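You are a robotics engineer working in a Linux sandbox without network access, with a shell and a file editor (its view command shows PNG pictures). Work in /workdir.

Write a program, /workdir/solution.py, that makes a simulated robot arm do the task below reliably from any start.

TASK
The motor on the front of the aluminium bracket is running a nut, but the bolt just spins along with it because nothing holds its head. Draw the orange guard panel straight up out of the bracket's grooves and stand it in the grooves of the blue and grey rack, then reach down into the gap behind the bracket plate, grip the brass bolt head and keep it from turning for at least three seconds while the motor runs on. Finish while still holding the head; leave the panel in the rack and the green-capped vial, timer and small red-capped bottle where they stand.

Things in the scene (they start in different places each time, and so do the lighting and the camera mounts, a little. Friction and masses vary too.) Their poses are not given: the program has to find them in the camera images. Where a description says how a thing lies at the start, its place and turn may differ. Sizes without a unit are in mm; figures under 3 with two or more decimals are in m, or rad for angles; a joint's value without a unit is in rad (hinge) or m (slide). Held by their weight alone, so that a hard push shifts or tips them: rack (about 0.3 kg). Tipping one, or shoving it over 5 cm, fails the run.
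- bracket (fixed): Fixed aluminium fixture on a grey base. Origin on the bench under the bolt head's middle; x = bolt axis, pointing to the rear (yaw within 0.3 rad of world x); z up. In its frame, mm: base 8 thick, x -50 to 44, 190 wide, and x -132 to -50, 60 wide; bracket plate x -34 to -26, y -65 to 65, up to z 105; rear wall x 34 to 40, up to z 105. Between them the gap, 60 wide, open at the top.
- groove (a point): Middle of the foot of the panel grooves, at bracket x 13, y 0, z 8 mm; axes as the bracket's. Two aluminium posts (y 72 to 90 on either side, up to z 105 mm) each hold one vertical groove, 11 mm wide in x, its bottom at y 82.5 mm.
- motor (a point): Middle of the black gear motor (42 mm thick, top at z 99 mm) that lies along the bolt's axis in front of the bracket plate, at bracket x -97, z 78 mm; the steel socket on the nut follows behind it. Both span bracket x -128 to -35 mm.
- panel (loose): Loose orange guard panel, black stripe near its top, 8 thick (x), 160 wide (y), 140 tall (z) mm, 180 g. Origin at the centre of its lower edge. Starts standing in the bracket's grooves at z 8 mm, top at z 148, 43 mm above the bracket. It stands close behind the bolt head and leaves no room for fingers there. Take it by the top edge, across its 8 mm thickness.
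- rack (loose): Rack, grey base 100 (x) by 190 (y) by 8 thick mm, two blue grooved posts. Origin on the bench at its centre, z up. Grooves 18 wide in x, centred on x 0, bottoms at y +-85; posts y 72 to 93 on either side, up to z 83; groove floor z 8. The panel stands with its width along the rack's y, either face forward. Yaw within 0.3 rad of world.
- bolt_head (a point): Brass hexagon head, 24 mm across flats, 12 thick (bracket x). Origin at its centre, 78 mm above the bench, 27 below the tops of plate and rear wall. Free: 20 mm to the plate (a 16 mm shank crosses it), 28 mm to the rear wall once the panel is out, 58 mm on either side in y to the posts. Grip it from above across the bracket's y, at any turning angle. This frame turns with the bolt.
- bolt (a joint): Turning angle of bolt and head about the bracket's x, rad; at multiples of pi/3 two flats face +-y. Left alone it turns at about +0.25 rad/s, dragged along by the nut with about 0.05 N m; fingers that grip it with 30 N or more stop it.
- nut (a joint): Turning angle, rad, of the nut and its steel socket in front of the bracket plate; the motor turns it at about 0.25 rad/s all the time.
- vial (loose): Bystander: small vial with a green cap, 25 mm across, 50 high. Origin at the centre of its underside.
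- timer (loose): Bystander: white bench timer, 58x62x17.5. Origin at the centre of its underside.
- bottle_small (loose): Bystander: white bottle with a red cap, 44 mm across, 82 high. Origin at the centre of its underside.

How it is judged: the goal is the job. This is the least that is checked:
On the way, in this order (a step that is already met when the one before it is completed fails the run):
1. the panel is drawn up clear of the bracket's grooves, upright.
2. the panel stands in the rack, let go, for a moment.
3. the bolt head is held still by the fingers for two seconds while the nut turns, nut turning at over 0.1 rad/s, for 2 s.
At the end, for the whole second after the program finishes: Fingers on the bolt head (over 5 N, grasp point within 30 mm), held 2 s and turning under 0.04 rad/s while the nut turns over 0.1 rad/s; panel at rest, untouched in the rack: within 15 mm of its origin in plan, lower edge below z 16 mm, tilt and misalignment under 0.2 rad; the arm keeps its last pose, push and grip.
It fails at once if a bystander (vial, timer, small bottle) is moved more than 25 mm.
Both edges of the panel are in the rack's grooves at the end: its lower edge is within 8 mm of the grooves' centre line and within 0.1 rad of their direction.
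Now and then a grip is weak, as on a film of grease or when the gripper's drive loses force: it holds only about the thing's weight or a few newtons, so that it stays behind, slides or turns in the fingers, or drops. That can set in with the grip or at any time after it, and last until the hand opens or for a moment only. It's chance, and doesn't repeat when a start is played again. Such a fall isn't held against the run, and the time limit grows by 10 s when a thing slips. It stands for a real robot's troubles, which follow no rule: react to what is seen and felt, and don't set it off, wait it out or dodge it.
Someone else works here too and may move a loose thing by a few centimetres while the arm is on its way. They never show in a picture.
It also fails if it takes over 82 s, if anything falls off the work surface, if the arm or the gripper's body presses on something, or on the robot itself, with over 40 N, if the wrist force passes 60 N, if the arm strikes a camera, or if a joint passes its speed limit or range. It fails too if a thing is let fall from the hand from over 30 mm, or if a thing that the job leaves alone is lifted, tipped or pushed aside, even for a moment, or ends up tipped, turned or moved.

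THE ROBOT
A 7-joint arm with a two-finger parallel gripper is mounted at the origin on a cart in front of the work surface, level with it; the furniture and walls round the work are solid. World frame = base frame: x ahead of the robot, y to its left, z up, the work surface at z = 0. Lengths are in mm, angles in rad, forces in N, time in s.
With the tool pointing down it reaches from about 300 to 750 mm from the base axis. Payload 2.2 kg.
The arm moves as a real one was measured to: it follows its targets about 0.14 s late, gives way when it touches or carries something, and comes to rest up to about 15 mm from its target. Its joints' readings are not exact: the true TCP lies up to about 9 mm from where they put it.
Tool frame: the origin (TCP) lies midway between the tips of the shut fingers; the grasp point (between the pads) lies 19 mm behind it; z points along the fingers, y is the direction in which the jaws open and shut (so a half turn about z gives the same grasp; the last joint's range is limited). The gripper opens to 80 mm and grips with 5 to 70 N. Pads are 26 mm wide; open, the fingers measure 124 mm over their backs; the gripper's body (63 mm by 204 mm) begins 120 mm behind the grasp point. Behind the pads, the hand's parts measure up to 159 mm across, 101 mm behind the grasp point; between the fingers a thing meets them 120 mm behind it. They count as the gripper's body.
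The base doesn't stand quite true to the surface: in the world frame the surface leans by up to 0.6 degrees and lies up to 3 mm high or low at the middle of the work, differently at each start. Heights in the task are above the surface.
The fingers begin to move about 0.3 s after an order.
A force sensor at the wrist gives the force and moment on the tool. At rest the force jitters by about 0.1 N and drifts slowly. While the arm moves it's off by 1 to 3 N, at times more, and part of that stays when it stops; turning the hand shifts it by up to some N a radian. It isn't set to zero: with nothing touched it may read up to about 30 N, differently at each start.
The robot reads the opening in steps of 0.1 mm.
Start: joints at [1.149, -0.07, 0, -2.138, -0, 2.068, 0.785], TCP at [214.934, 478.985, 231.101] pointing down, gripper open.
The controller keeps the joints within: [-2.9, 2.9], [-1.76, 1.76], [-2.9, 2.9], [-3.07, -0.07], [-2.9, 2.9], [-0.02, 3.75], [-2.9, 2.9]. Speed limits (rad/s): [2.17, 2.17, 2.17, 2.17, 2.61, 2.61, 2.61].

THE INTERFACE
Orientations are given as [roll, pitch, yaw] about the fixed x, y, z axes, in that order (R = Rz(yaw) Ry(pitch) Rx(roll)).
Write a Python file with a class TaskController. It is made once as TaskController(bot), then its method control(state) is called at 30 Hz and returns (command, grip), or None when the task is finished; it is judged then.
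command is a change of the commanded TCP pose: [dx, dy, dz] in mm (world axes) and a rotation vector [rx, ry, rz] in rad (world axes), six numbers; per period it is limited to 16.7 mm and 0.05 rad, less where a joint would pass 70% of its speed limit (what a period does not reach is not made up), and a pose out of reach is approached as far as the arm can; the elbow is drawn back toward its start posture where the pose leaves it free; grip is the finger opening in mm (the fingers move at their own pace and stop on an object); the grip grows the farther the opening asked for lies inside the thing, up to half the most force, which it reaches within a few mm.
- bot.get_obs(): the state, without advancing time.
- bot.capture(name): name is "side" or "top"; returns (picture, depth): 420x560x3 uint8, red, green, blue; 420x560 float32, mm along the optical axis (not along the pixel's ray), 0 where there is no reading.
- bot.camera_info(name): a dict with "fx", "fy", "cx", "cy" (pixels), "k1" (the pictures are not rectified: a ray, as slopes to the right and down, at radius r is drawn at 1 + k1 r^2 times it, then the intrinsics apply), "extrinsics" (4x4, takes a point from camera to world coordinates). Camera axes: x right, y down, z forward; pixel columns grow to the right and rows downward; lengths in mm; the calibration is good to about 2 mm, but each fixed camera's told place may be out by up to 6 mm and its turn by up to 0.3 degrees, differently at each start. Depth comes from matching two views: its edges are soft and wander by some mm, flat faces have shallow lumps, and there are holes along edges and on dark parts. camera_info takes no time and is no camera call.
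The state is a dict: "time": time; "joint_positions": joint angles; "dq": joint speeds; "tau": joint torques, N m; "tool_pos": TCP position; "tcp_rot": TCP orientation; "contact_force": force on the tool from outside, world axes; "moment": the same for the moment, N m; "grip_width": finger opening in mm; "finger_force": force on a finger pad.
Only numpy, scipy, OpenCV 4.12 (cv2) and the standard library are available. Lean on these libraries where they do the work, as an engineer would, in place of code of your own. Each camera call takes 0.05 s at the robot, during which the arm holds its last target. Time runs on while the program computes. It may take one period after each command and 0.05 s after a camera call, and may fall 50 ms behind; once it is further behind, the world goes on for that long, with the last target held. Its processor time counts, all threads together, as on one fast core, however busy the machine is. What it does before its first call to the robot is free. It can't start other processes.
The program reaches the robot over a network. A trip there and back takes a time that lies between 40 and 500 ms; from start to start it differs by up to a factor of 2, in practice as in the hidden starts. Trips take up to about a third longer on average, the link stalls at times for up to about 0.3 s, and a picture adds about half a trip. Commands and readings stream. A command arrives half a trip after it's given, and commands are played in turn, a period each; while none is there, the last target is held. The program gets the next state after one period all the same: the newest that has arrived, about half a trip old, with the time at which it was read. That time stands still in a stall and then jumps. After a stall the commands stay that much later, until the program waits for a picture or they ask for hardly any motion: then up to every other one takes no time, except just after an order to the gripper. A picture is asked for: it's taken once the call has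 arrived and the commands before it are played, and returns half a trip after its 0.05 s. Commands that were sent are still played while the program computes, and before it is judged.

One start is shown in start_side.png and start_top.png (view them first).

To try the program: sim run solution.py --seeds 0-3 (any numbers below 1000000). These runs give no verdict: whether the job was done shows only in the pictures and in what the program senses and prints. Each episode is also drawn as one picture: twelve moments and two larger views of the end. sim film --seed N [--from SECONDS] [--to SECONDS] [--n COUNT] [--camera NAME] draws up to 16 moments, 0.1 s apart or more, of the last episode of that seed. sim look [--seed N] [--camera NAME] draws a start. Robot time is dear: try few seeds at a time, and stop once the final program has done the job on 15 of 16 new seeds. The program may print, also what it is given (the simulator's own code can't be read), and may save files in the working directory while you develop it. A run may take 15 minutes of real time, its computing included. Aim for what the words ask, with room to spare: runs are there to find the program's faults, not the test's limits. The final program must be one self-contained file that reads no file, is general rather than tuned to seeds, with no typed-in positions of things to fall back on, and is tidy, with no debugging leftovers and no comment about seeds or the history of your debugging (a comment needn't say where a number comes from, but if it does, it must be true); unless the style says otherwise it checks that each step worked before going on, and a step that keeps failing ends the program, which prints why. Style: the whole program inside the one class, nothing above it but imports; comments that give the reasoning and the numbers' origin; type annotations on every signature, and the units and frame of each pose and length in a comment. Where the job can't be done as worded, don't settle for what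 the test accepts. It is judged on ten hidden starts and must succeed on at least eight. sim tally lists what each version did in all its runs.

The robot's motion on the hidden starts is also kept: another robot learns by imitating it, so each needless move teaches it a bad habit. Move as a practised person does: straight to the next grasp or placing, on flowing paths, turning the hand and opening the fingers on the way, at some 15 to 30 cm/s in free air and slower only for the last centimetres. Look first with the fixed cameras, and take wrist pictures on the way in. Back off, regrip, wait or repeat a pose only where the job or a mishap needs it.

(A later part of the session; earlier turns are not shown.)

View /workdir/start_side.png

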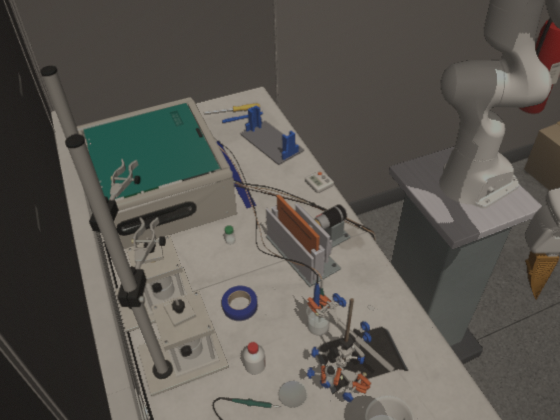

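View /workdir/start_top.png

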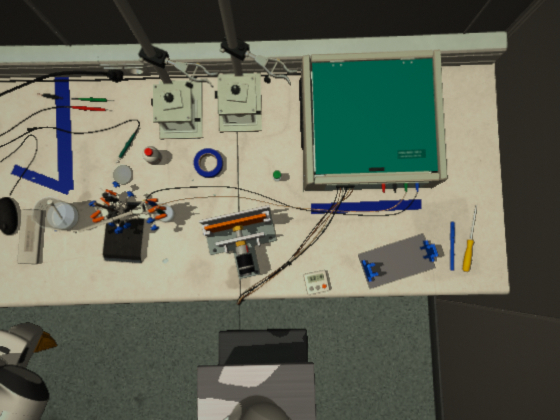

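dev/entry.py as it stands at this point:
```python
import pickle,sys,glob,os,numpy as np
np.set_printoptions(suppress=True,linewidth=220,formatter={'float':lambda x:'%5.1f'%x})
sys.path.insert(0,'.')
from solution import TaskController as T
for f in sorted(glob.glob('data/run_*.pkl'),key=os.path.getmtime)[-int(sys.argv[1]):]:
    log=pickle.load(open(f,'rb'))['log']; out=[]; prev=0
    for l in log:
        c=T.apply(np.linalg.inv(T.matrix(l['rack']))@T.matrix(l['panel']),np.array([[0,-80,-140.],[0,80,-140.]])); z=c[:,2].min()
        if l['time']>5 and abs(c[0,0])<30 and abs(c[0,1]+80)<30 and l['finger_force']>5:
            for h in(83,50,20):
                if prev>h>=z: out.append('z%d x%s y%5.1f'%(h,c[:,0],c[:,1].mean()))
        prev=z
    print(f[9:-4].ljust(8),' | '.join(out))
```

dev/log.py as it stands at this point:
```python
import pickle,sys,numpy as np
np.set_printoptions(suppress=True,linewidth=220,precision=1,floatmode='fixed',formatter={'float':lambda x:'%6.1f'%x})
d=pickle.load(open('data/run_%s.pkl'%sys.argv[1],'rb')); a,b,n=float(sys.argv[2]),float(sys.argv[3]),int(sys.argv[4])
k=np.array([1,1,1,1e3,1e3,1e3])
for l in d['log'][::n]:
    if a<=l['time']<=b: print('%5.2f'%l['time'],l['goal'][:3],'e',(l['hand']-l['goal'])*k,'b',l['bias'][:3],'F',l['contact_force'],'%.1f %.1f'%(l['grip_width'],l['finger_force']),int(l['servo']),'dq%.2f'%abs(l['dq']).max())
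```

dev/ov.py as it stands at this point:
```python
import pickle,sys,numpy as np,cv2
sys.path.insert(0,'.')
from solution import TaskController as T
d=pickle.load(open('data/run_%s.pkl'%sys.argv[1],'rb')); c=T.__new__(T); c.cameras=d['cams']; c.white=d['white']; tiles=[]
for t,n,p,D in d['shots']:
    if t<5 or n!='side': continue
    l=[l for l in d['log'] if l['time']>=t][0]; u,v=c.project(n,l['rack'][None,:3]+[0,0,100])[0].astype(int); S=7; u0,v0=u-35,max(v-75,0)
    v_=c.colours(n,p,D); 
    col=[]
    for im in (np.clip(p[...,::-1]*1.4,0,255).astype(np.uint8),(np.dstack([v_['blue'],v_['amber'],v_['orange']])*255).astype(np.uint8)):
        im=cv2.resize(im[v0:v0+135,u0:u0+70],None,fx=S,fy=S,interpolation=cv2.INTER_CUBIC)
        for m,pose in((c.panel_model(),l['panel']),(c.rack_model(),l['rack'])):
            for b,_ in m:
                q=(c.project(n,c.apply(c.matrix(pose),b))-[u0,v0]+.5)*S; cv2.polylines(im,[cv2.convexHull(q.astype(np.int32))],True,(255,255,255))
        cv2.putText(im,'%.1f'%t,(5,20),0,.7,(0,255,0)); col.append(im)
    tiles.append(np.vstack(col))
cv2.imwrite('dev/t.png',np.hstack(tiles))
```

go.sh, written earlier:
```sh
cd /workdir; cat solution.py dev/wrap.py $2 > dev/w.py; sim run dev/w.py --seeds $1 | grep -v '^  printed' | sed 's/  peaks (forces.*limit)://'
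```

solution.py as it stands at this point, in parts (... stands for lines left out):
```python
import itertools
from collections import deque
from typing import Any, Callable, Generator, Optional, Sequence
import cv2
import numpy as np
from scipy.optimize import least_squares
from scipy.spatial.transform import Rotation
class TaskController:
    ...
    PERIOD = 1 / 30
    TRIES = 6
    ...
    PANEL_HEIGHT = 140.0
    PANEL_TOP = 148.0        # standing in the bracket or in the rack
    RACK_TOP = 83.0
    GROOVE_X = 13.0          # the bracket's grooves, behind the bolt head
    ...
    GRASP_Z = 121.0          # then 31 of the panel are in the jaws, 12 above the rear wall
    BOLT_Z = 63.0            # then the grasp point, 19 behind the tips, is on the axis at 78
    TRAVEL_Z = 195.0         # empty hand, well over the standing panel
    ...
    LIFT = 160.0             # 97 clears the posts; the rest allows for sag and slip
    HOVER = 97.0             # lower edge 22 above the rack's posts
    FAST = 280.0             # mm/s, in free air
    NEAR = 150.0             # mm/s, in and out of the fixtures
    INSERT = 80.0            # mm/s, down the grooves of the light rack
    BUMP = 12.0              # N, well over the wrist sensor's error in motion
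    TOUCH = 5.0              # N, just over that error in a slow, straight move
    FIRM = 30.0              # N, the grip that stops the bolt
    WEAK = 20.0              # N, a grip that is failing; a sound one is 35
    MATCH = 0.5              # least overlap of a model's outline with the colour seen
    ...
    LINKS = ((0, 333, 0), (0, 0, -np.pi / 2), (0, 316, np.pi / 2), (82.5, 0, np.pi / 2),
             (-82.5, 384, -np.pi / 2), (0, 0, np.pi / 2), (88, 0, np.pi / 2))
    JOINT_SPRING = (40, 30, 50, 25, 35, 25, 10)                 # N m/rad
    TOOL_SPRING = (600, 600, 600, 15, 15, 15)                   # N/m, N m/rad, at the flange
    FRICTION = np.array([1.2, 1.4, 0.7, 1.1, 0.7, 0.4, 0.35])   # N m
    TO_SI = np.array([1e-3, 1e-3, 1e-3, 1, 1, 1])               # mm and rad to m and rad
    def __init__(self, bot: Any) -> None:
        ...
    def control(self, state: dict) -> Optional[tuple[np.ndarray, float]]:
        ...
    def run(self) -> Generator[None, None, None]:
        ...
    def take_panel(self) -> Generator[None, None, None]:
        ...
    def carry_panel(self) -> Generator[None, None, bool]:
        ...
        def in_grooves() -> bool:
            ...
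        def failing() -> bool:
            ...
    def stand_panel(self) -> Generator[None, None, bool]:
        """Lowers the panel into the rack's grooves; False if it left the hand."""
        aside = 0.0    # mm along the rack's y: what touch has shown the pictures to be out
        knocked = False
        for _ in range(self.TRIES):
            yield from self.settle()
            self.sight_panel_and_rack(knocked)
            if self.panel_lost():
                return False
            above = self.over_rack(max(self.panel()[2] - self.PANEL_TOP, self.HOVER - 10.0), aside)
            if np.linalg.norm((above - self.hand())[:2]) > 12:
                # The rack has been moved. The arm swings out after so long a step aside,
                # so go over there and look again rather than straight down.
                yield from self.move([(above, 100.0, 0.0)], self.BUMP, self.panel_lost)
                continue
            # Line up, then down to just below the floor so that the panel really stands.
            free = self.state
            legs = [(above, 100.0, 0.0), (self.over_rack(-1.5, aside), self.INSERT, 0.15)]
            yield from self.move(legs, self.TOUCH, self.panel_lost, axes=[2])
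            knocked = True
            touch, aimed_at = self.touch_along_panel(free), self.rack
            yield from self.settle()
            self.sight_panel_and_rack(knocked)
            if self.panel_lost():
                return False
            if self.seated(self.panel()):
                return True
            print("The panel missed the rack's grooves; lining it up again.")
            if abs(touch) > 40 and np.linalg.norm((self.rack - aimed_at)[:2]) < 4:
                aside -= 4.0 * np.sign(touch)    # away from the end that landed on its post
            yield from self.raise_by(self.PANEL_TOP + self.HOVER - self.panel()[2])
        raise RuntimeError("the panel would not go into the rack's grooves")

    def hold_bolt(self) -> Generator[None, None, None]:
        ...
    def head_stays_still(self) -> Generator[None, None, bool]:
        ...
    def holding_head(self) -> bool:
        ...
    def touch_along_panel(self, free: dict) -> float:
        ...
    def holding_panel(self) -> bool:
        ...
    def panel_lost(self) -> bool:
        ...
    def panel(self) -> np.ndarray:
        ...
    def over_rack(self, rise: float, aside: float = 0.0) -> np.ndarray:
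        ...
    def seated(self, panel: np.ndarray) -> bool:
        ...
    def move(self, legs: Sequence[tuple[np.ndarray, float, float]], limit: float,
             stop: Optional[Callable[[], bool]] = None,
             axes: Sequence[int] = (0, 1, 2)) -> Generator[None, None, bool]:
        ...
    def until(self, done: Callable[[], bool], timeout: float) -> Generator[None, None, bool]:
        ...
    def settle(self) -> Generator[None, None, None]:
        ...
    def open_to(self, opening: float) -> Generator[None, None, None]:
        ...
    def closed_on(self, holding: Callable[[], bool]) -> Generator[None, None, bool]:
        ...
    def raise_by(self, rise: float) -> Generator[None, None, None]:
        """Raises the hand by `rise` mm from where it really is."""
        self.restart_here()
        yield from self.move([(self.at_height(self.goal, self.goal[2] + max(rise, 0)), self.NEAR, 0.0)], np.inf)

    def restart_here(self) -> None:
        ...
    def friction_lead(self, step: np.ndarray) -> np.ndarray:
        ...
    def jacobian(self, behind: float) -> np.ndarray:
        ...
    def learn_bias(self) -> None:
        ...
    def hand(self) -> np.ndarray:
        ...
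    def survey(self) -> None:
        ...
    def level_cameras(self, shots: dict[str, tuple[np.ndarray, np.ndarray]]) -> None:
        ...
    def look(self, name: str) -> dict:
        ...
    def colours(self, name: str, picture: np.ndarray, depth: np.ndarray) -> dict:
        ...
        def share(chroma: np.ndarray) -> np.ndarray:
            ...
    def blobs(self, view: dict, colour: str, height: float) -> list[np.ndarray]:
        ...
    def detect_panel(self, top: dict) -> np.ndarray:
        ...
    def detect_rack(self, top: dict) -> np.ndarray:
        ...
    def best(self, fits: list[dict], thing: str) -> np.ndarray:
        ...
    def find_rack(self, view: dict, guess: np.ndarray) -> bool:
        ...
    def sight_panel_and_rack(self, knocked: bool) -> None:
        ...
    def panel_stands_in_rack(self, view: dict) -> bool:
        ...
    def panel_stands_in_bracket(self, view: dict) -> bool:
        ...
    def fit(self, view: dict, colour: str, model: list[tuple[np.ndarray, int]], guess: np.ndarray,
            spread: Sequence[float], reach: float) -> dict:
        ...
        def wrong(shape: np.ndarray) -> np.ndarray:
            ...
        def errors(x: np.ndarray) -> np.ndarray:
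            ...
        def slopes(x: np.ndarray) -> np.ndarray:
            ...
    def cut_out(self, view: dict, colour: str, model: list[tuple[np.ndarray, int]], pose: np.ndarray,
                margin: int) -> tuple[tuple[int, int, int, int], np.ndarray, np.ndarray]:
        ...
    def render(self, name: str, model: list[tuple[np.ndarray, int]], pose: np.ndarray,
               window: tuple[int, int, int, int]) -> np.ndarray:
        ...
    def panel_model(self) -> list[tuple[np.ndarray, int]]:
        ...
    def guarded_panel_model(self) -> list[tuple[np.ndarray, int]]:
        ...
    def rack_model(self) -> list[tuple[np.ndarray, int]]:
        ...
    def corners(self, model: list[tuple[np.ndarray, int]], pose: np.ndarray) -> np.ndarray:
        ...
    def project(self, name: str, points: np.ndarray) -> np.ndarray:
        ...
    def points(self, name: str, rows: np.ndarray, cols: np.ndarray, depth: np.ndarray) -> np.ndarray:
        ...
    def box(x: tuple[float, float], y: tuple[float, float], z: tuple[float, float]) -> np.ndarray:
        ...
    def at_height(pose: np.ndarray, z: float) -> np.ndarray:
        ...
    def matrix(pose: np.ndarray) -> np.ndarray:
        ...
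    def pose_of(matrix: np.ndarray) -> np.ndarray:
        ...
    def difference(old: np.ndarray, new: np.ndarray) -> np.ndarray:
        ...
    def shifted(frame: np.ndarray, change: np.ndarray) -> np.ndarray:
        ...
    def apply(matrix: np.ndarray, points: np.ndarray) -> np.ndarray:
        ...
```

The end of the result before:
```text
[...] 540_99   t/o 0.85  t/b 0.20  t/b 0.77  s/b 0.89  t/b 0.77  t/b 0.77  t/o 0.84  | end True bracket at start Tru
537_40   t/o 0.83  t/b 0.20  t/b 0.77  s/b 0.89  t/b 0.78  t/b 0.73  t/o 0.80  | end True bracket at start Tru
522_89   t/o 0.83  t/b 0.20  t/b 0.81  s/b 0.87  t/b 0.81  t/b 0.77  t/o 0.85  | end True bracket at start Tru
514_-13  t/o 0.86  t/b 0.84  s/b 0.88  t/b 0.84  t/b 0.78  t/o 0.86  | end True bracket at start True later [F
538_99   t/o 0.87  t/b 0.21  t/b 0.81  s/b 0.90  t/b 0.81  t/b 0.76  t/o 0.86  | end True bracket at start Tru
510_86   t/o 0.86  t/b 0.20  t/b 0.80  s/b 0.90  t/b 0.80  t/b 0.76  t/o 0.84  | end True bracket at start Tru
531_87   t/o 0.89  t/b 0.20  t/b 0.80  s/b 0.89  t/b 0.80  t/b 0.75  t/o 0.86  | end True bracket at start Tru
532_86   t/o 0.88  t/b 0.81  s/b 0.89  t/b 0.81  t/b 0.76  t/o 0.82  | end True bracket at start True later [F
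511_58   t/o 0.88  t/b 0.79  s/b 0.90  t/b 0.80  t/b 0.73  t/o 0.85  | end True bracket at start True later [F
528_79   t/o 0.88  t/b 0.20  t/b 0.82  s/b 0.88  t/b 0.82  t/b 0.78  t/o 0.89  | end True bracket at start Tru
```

```bash
cd /workdir; python3 - <<'E'
s=open('solution.py').read()
a="        yield from self.move([(self.at_height(self.goal, self.goal[2] + max(rise, 0)), self.NEAR, 0.0)], np.inf)\n"
assert a in s
s=s.replace(a,"        raised = self.at_height(self.goal, self.goal[2] + max(rise, 0))\n        yield from self.move([(raised, self.NEAR, 0.0)], np.inf)\n")
open('solution.py','w').write(s)
E
sim run solution.py --seeds 100-107 | grep -v '^  printed' | sed 's/  peaks (forces.*limit)://'
```

```text
seed 100: ran (20.84 s)
 {'wrist_N': 4.38, 'joint_speed': 0.55}
    Done: the panel stands in the rack and the bolt head is held still.
seed 101: ran (21.88 s, 0.05 s of it while the program computed)
 {'wrist_N': 6.03, 'joint_speed': 0.5}
    Done: the panel stands in the rack and the bolt head is held still.
seed 102: ran (24.68 s, 0.16 s of it while the program computed)
 {'wrist_N': 3.02, 'joint_speed': 0.57}; upsets: ['rack was moved 26 mm at 10.3 s']
    The grip on the panel failed.
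    Done: the panel stands in the rack and the bolt head is held still.
seed 103: ran (25.04 s, 0.17 s of it while the program computed)
 {'wrist_N': 9.3, 'joint_speed': 0.55}; upsets: ['rack was moved 18 mm at 10.0 s']
    The grip on the panel failed.
    Done: the panel stands in the rack and the bolt head is held still.
seed 104: ran (23.29 s, 0.11 s of it while the program computed)
 {'wrist_N': 6.98, 'joint_speed': 0.54}
    The panel missed the rack's grooves; lining it up again.
    Done: the panel stands in the rack and the bolt head is held still.
seed 105: ran (26.09 s, 0.05 s of it while the program computed)
 {'wrist_N': 6.88, 'joint_speed': 0.57}; upsets: ['rack was moved 29 mm at 9.0 s']
    The panel missed the rack's grooves; lining it up again.
    Done: the panel stands in the rack and the bolt head is held still.
seed 106: ran (21.86 s)
 {'wrist_N': 4.72, 'joint_speed': 0.54}
    Done: the panel stands in the rack and the bolt head is held still.
seed 107: ran (20.32 s)
 {'wrist_N': 4.83, 'joint_speed': 0.56}
    Done: the panel stands in the rack and the bolt head is held still.
seed 100 drawn, picture: /workdir/pics/film_40_100.png
seed 101 drawn, picture: /workdir/pics/film_40_101.png
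seed 102 drawn, picture: /workdir/pics/film_40_102.png
seed 103 drawn, picture: /workdir/pics/film_40_103.png
seed 104 drawn, picture: /workdir/pics/film_40_104.png
seed 105 drawn, picture: /workdir/pics/film_40_105.png
seed 106 drawn, picture: /workdir/pics/film_40_106.png
seed 107 drawn, picture: /workdir/pics/film_40_107.png
8 run
```

```bash
cd /workdir; bash dev/go.sh 104-105 | grep -v drawn; python3 dev/entry.py 2
```

```text
seed 104: ran (23.44 s, 0.26 s of it while the program computed)
 {'wrist_N': 7.07, 'joint_speed': 0.54}
    4.3 closed True pulled [  8.4  -2.5  -2.3 -18.7   0.2  -4. ] w 6.2
    8.0 sight d [-6.1  0.1  0.   0.1  1.8 -0.3] in rack [ -6.    0.8 100.8   0.1   9.5   5.4] c-399.9 m0.93 c-399.9 m0.93
    9.0 move stopped [ 443.4 -312.2  186.5   -5.9    3.  1587.5] [ 0.1 -4.2  8.7] w 6.1 ff 35.0
    9.3 sight d [-1.  -0.7  0.  35.8  3.3  0.9] in rack [ 2.   1.4 74.1 31.6 -7.2  3.4] c-389.5 m0.94 c-391.2 m0.94
    The panel missed the rack's grooves; lining it up again.
    10.3 sight d [ 2.  -0.6  0.  -8.9 -0.1 -0.5] in rack [  4.4  -0.1 107.   28.   -6.9   0.3] c-403.8 m0.94 c-403.9 m0.94
    12.5 sight d [-1.4  0.5 -0.  -5.1  0.5 -0.7] in rack [-2.4 -0.7  7.6 -6.8  4.4 -0.3] c-273.5 m0.93 c-273.5 m0.93
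    17.8 closed True pulled [-0.2 -3.3 -3.1 -0.9  4.  -4.7] w 22.3
    22.1 top panel [ 0.9  1.   0.   0.  13.2  1.1] m 0.83
    Done: the panel stands in the rack and the bolt head is held still.
    log 519_48 w 22.3 ff 35.0
seed 105: ran (26.24 s, 0.28 s of it while the program computed)
 {'wrist_N': 7.43, 'joint_speed': 0.59}; upsets: ['rack was moved 29 mm at 8.9 s']
    4.2 closed True pulled [ 1.3  0.2 -4.4  3.8  4.3  1.1] w 6.3
    8.3 sight d [ 3.7  1.4 -0.1  0.3 -0.7 -3.2] in rack [  4.4   0.1 100.7  -0.1   8.    1.2] c-483.5 m0.94 c-483.8 m0.94
    9.9 move stopped [ 447.  -323.9  140.2   -3.2    4.4 1708.9] [-1.2  2.2  6.2] w 6.2 ff 35.0
    10.2 side rack d [22.1 18.7  0.   0.   0.  13. ] m 0.90
    10.2 sight d [ 1.   1.1 -0.  -9.6  3.5 -3. ] in rack [-20.7 -17.   31.3 -15.4 -10.8 -17.8] c-378.7 m0.93 c-379.2 m0.93
    The panel missed the rack's grooves; lining it up again.
    11.9 sight d [-1.1 -1.6  0.   5.5  0.7 -0.6] in rack [-21.8 -16.1 108.9  -5.3 -13.2 -22.5] c-502.2 m0.94 c-502.3 m0.94
    13.0 sight d [-0.5 -0.7  0.   7.3  0.6 -1.5] in rack [  0.3   0.9 108.3   9.3  -0.2   1.1] c-513.4 m0.94 c-513.5 m0.94
    15.2 sight d [ 0.7  0.4 -0.   7.2  0.1 -0.5] in rack [0.6 0.4 8.5 3.2 2.4 4.6] c-366.0 m0.94 c-366.1 m0.94
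    20.5 closed True pulled [ 1.4 -7.4 -5.4 -5.8  4.1 -6.6] w 22.4
    24.8 top panel [-0.2  0.4  0.   0.   0.3  9.6] m 0.80
    Done: the panel stands in the rack and the bolt head is held still.
    log 526_112 w 22.4 ff 35.0
2 run
519_48   z83 x[  0.9   1.0] y  0.2 | z83 x[ -0.5  -0.2] y  0.8 | z50 x[ -0.7  -0.7] y  0.5 | z20 x[ -0.9  -1.0] y -0.6
526_112  z83 x[  0.2   0.1] y -0.6 | z50 x[ -1.0  -1.1] y  3.3 | z83 x[  0.4   0.4] y -1.2 | z50 x[ -0.6  -0.7] y -0.8 | z20 x[ -1.0  -1.2] y -0.9
```

```bash
cd /workdir; python3 dev/ev.py | tail -3; python3 dev/log.py 519_48 3.9 6.2 3 | cut -c1-170; python3 dev/ov.py 519_48
```

View /workdir/dev/t.png

```text
519_48   x 0.1 truth y 3.3 len 157.3 base y 1.3 len 191.4 err prior/free/4/2.5 [ -3.2  -4.3  -3.9  -3.7] d [  2.2  -0.5   0.0  -0.4  -0.6  -0.5] m 0.94 c -403.7 retry
526_112  x -0.1 truth y 1.4 len 158.2 base y 1.6 len 190.5 err prior/free/4/2.5 [ -1.1  -1.8  -1.7  -1.4] d [ -0.7  -0.4   0.0   0.6   1.0  -1.2] m 0.94 c -513.4 retry
[ -2.3  -2.1  -2.4  -2.5] [  2.1   2.2   1.9   1.7]
 3.99 [ 519.2   48.5  121.0] e [   0.9   -0.7   -4.1    2.9    8.2    0.4] b [  -0.6    0.1    2.9] F [   0.7   -3.1    3.6] 30.5 0.0 1 dq0.10
 4.09 [ 519.2   48.5  121.0] e [   1.9   -0.7   -3.9    0.1    6.6    0.1] b [  -0.6    0.1    2.9] F [   3.8   -3.8    1.1] 20.5 2.0 1 dq0.14
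 4.19 [ 519.2   48.5  121.0] e [   6.5   -1.8   -2.8  -13.4    2.1   -2.6] b [  -0.6    0.1    2.9] F [   6.3   -3.8   -0.2] 10.6 3.1 1 dq0.15
 4.29 [ 527.6   45.9  118.9] e [  -0.0   -0.0   -0.3    0.2   -0.2   -0.2] b [  -0.6    0.1    2.9] F [   4.5   -3.8    2.8] 6.2 35.0 1 dq0.11
 4.39 [ 527.6   45.9  121.9] e [   0.1   -0.0   -3.4    0.1   -0.9   -0.1] b [  -0.6    0.1    2.9] F [   3.3   -3.8    3.0] 6.2 35.0 1 dq0.10
 4.49 [ 527.6   45.9  130.4] e [   0.3   -0.1  -11.9   -0.5   -1.4   -0.0] b [  -0.6    0.1    2.9] F [   2.2   -3.6    2.6] 6.1 35.0 1 dq0.10
 4.59 [ 527.6   45.9  143.7] e [   0.3   -0.1  -25.2   -0.1   -1.5    0.3] b [  -0.6    0.1    2.9] F [   2.8   -3.4    1.5] 6.1 35.0 1 dq0.09
 4.69 [ 527.6   45.9  158.7] e [   0.4   -0.4  -38.0    4.1    1.4    0.9] b [  -0.6    0.1    2.9] F [   1.9   -2.8    0.3] 6.1 35.0 1 dq0.23
 4.79 [ 527.6   45.9  173.7] e [   0.6   -0.3  -45.7   11.1    4.8    1.2] b [  -0.6    0.1    2.9] F [   1.4   -3.3    1.8] 6.1 35.0 1 dq0.35
 4.89 [ 527.6   45.9  188.7] e [   0.9    0.4  -48.1   15.4    5.8    1.6] b [  -0.7    0.1    2.6] F [   0.6   -3.4    1.3] 6.1 35.0 1 dq0.40
 4.99 [ 527.6   45.9  203.7] e [   1.2    1.0  -47.1   16.5    4.7    2.2] b [  -0.9   -0.1    2.8] F [   1.2   -2.9    1.7] 6.1 35.0 1 dq0.40
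 5.09 [ 527.6   45.9  218.7] e [   1.0    1.4  -45.2   14.8    2.5    2.5] b [  -1.0   -0.2    2.9] F [   1.5   -3.3    2.1] 6.1 35.0 1 dq0.37
 5.19 [ 527.6   45.9  233.7] e [   0.6    1.3  -43.7   11.8    0.6    2.4] b [  -1.1   -0.4    2.8] F [   1.1   -2.5    1.6] 6.1 35.0 1 dq0.35
 5.29 [ 527.6   45.9  248.7] e [   0.1    0.9  -42.9    9.0   -0.6    1.9] b [  -1.1   -0.5    2.4] F [   0.2   -3.7    1.5] 6.1 35.0 1 dq0.35
 5.39 [ 527.6   45.9  263.0] e [  -0.6    0.7  -42.1    7.7   -1.2    1.9] b [  -1.0   -0.6    2.2] F [   1.1   -3.5    1.8] 6.1 35.0 1 dq0.37
 5.49 [ 527.4   45.3  273.3] e [  -1.4    1.3  -37.8    8.0   -1.3    1.7] b [  -0.8   -0.6    2.0] F [   1.5   -2.4    1.7] 6.1 35.0 1 dq0.36
 5.59 [ 526.3   40.9  278.0] e [  -0.7    5.7  -28.3    7.0   -1.3   -1.2] b [  -0.5   -0.7    1.9] F [   1.1   -2.8    1.8] 6.1 35.0 1 dq0.33
 5.69 [ 523.6   30.0  278.7] e [   2.2   16.3  -16.3    4.3   -1.8   -8.4] b [  -0.3   -0.8    2.0] F [   0.3   -3.4    3.0] 6.1 35.0 1 dq0.24
 5.79 [ 519.0   12.0  278.7] e [   7.0   32.5   -7.6   -0.1   -2.3  -20.6] b [  -0.0   -0.6    2.1] F [   1.4   -2.0    3.0] 6.1 35.0 1 dq0.08
 5.89 [ 512.9  -11.9  278.7] e [  12.6   50.1   -4.3   -4.8   -2.3  -32.1] b [   0.0   -0.3    2.8] F [   1.4   -1.3    2.9] 6.1 35.0 1 dq0.24
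 5.99 [ 506.1  -38.6  278.7] e [  18.0   63.3   -3.8   -6.8   -0.5  -41.1] b [  -0.2   -0.4    3.3] F [   1.3   -1.4    1.8] 6.1 35.0 1 dq0.41
 6.09 [ 499.2  -65.5  278.7] e [  21.7   69.0   -4.5   -6.1    1.9  -46.8] b [  -0.6   -0.4    3.7] F [   1.7   -2.0    1.2] 6.1 35.0 1 dq0.57
 6.19 [ 492.3  -92.5  278.7] e [  23.5   68.8   -4.9   -5.7    2.9  -50.4] b [  -0.9   -0.2    4.0] F [   0.4   -2.5    1.8] 6.1 35.0 1 dq0.68
```

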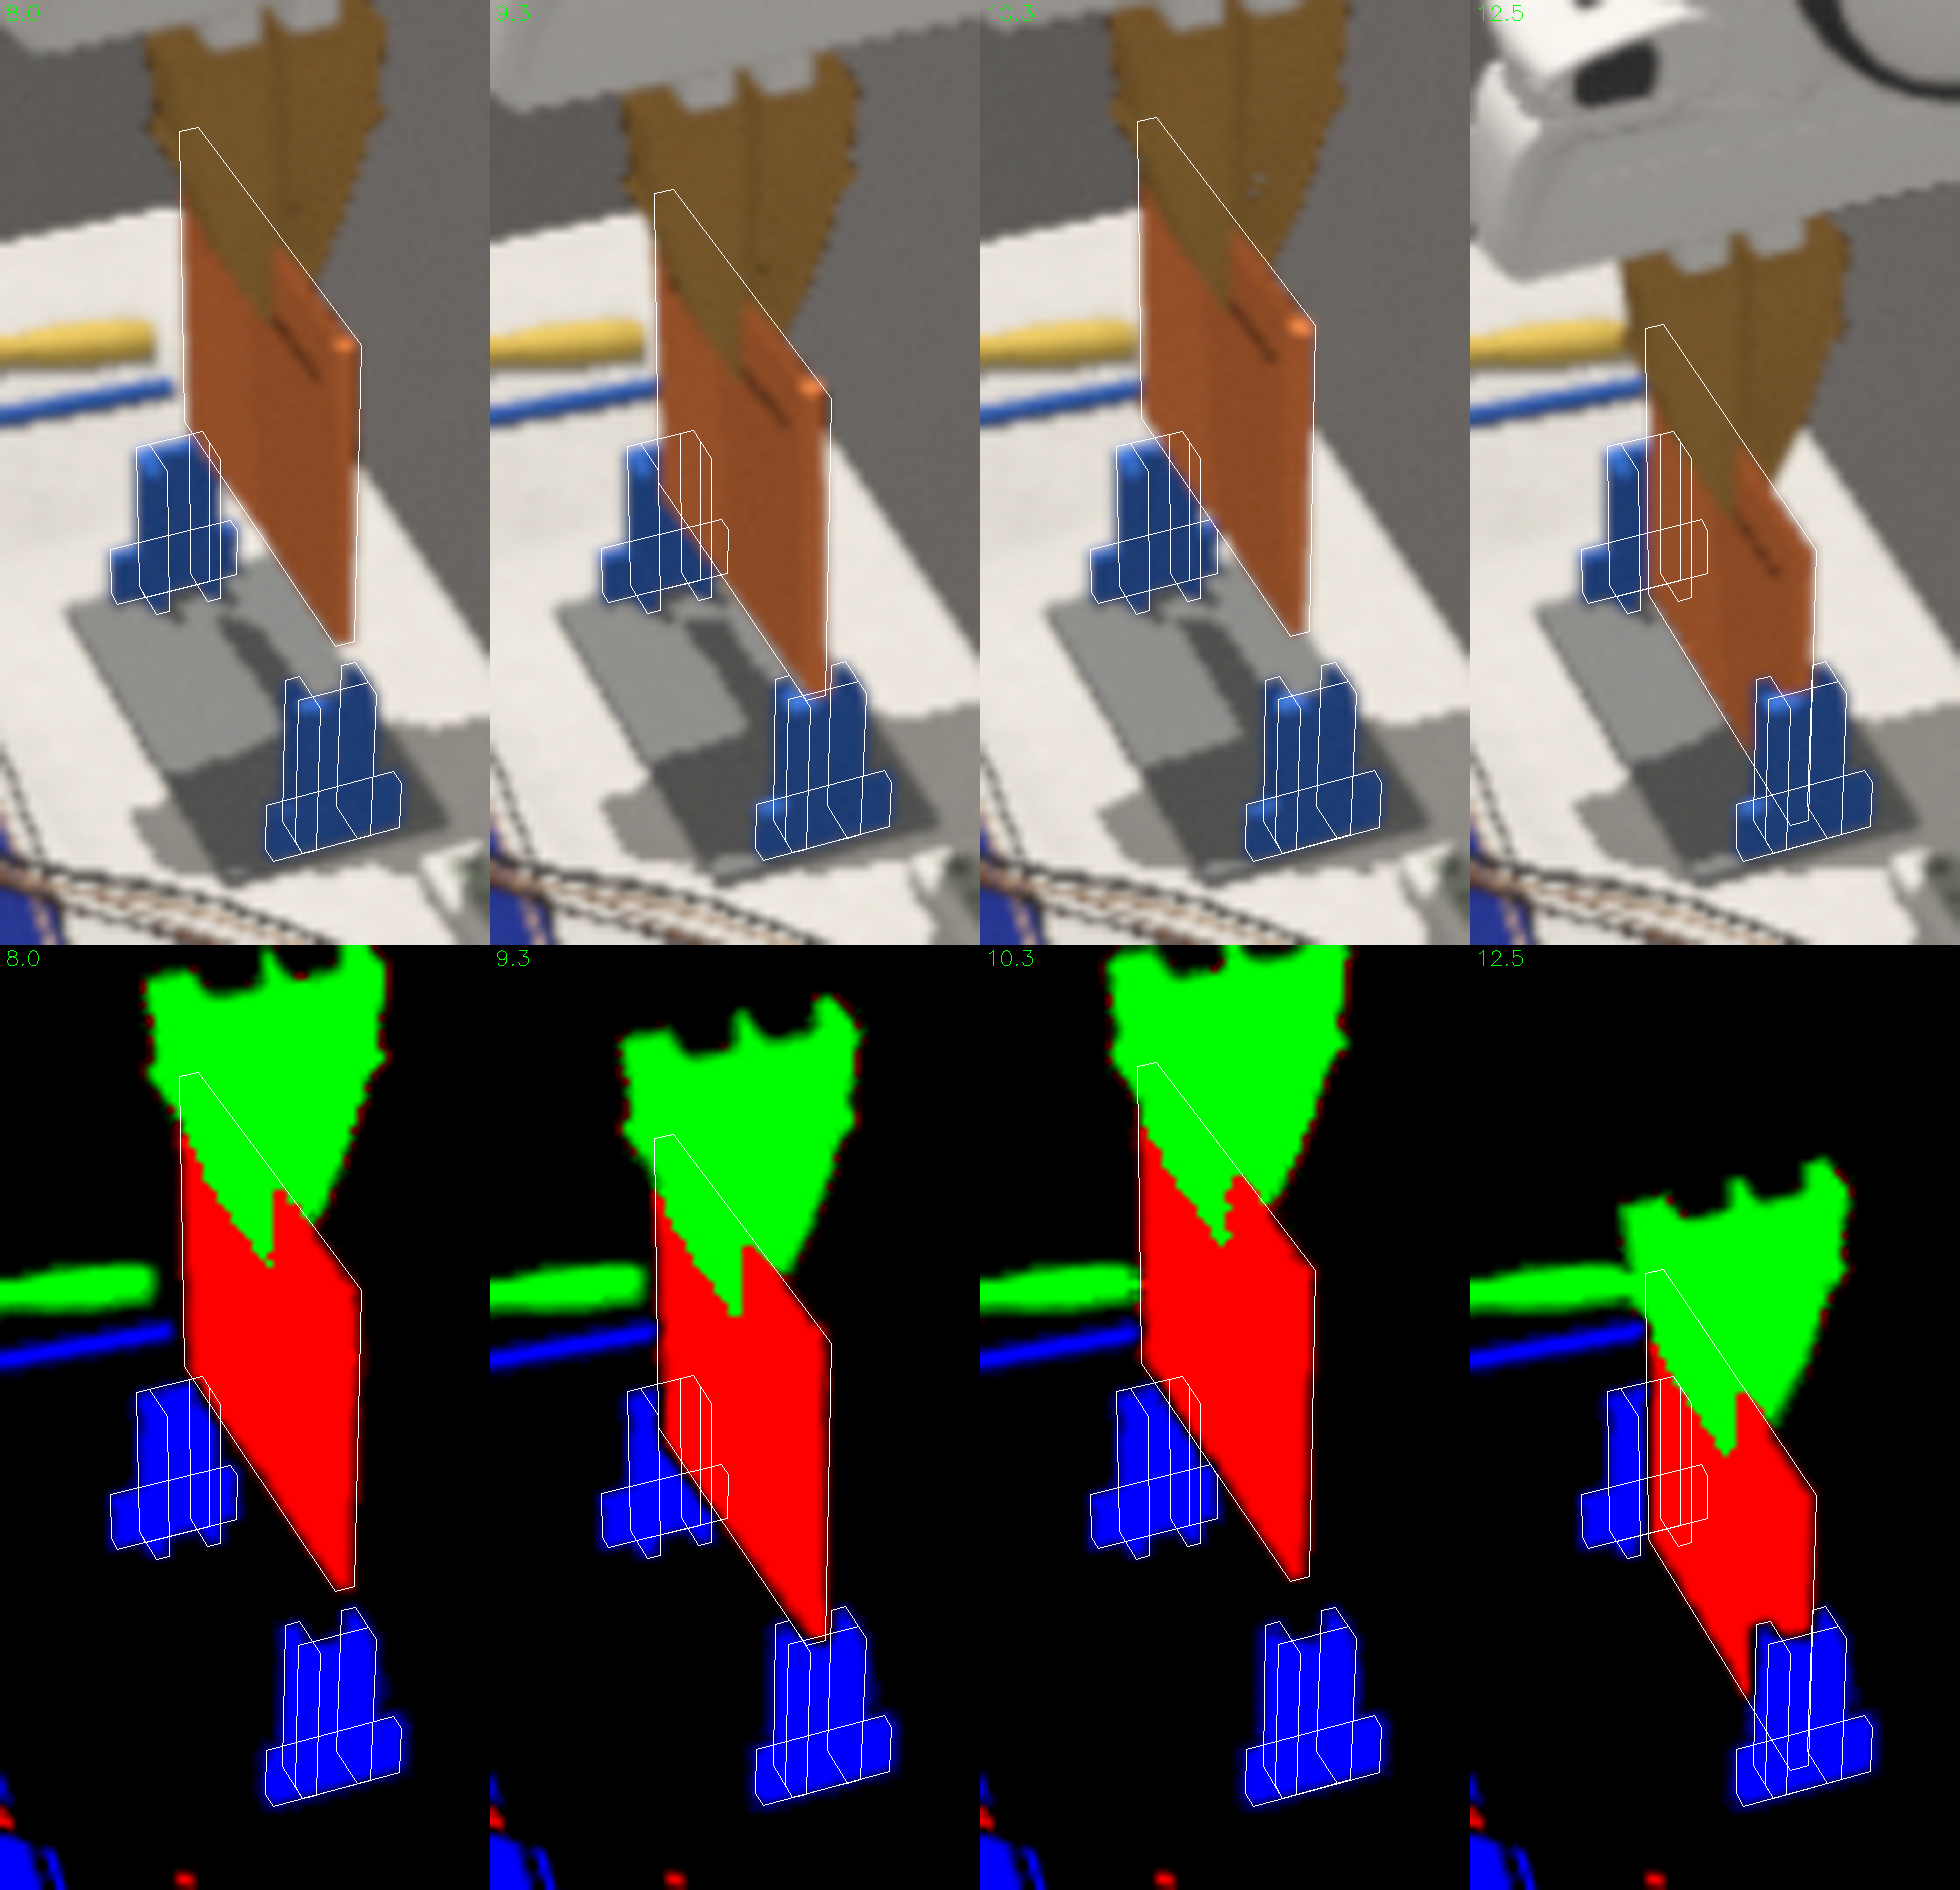

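```bash
cd /workdir; python3 - <<'E'
import pickle,numpy as np
np.set_printoptions(suppress=True,linewidth=220,precision=2)
for k,t0,a,b in(('519_48',8.0,8.85,9.45),('510_86',8.25,9.4,9.9)):
    log=pickle.load(open('data/run_%s.pkl'%k,'rb'))['log']; z=[l for l in log if l['time']>=t0][0]; print(k)
    for l in log:
        if a<l['time']<b:
            f,m=l['contact_force']-z['contact_force'],l['moment']-z['moment']; y=l['rack'][5]
            print('%.2f'%l['time'],f,m,'%.0f'%(1000*(m+np.cross([0,0,.4],f))[:2]@[np.cos(y),np.sin(y)]/f[2]),l['goal'][:3])
E
```

```text
519_48
8.86 [-0.41 -0.12 -0.28] [ 0.02  0.04 -0.  ] -224 [ 442.77 -311.78  176.24]
8.89 [0.22 0.47 0.52] [0.01 0.03 0.01] -338 [ 442.77 -311.78  173.61]
8.93 [ 0.23  0.21 -0.21] [0.01 0.03 0.  ] 330 [ 442.77 -311.78  170.97]
8.96 [-0.62  0.8   0.4 ] [ 0.02  0.04 -0.01] -766 [ 442.77 -311.78  168.34]
8.99 [-0.55 -0.31  3.28] [-0.33  0.16  0.01] -62 [ 442.77 -311.78  165.7 ]
9.03 [-0.9  -1.1   6.47] [-0.37  0.29  0.03] 10 [ 443.44 -312.18  186.51]
9.06 [ 0.28 -2.12  6.88] [-0.16  0.24  0.08] 101 [ 443.44 -312.18  186.51]
9.09 [-0.45 -1.41  8.3 ] [0.11 0.43 0.09] 82 [ 443.44 -312.18  186.51]
9.12 [-1.27 -1.43  8.97] [0.19 0.5  0.09] 85 [ 444.7  -314.77  184.83]
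9.40 [-1.49  0.59  4.79] [0.45 0.58 0.11] 44 [ 444.7  -314.77  185.02]
9.43 [-1.49  0.62  4.75] [0.42 0.58 0.12] 36 [ 444.7  -314.77  185.53]
510_86
9.43 [-0.31  0.4   0.34] [ 0.03  0.01 -0.02] -399 [ 437.79 -333.45  166.5 ]
9.46 [0.19 0.11 0.62] [ 0.04  0.03 -0.  ] 1 [ 437.79 -333.45  163.82]
9.49 [-0.62 -0.45  3.52] [ 0.02  0.11 -0.01] 53 [ 437.79 -333.45  161.14]
9.53 [-0.04 -3.06  7.88] [-0.44  0.21  0.03] 102 [ 438.96 -330.67  187.63]
9.56 [-0.18 -1.46  7.01] [0.11 0.24 0.04] 100 [ 438.96 -330.67  187.63]
9.58 [-0.83 -1.29  8.03] [0.13 0.35 0.05] 80 [ 439.56 -332.9   186.62]
```

```bash
cd /workdir; python3 - <<'E'
s=open('solution.py').read()
def rep(a,b):
    global s
    assert s.count(a)==1,a
    s=s.replace(a,b)
rep('''        aside = 0.0    # mm along the rack's y: what touch has shown the pictures to be out
''','''        # Aim, mm along the rack's y. Lined up by the side picture alone, the panel ends
        # about 2 mm to +y, as measured in top pictures; after a miss, touch corrects it.
        aside = -2.0
''')
rep('''            knocked = True
            touch, aimed_at = self.touch_along_panel(free), self.rack
''','''            knocked, aimed_at, touches = True, self.rack, []
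            for _ in range(5):    # several readings, since the sensor rings after a knock
                yield
                touches.append(self.touch_along_panel(free))
            touch = np.median(touches)
''')
open('solution.py','w').write(s)
E
sim run solution.py --seeds 200-207 | grep -v '^  printed' | sed 's/  peaks (forces.*limit)://'
```

```text
seed 200: ran (20.86 s, 0.05 s of it while the program computed)
 {'wrist_N': 6.31, 'joint_speed': 0.6}
    Done: the panel stands in the rack and the bolt head is held still.
seed 201: ran (21.22 s)
 {'wrist_N': 5.83, 'joint_speed': 0.58}
    Done: the panel stands in the rack and the bolt head is held still.
seed 202: ran (20.62 s, 0.1 s of it while the program computed)
 {'wrist_N': 5.46, 'joint_speed': 0.56}
    Done: the panel stands in the rack and the bolt head is held still.
seed 203: ran (26.48 s)
 {'wrist_N': 6.55, 'joint_speed': 0.59}; upsets: ['rack was moved 23 mm at 9.5 s']
    The panel missed the rack's grooves; lining it up again.
    Done: the panel stands in the rack and the bolt head is held still.
seed 204: ran (21.24 s)
 {'wrist_N': 6.45, 'joint_speed': 0.52}
    Done: the panel stands in the rack and the bolt head is held still.
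seed 205: ran (22.09 s, 0.05 s of it while the program computed)
 {'wrist_N': 6.05, 'joint_speed': 0.61}; upsets: ['rack was moved 21 mm at 7.9 s']
    Done: the panel stands in the rack and the bolt head is held still.
seed 206: ran (28.82 s, 0.2 s of it while the program computed)
 {'wrist_N': 5.57, 'joint_speed': 0.56}; upsets: ['rack was moved 22 mm at 11.7 s']
    The grip on the panel failed.
    The panel missed the rack's grooves; lining it up again.
    Done: the panel stands in the rack and the bolt head is held still.
seed 207: ran (21.06 s, 0.05 s of it while the program computed)
 {'wrist_N': 5.46, 'joint_speed': 0.6}; upsets: ['rack was moved 16 mm at 7.5 s']
    Done: the panel stands in the rack and the bolt head is held still.
seed 200 drawn, picture: /workdir/pics/film_50_200.png
seed 201 drawn, picture: /workdir/pics/film_50_201.png
seed 202 drawn, picture: /workdir/pics/film_50_202.png
seed 203 drawn, picture: /workdir/pics/film_50_203.png
seed 204 drawn, picture: /workdir/pics/film_50_204.png
seed 205 drawn, picture: /workdir/pics/film_50_205.png
seed 206 drawn, picture: /workdir/pics/film_50_206.png
seed 207 drawn, picture: /workdir/pics/film_50_207.png
8 run
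```

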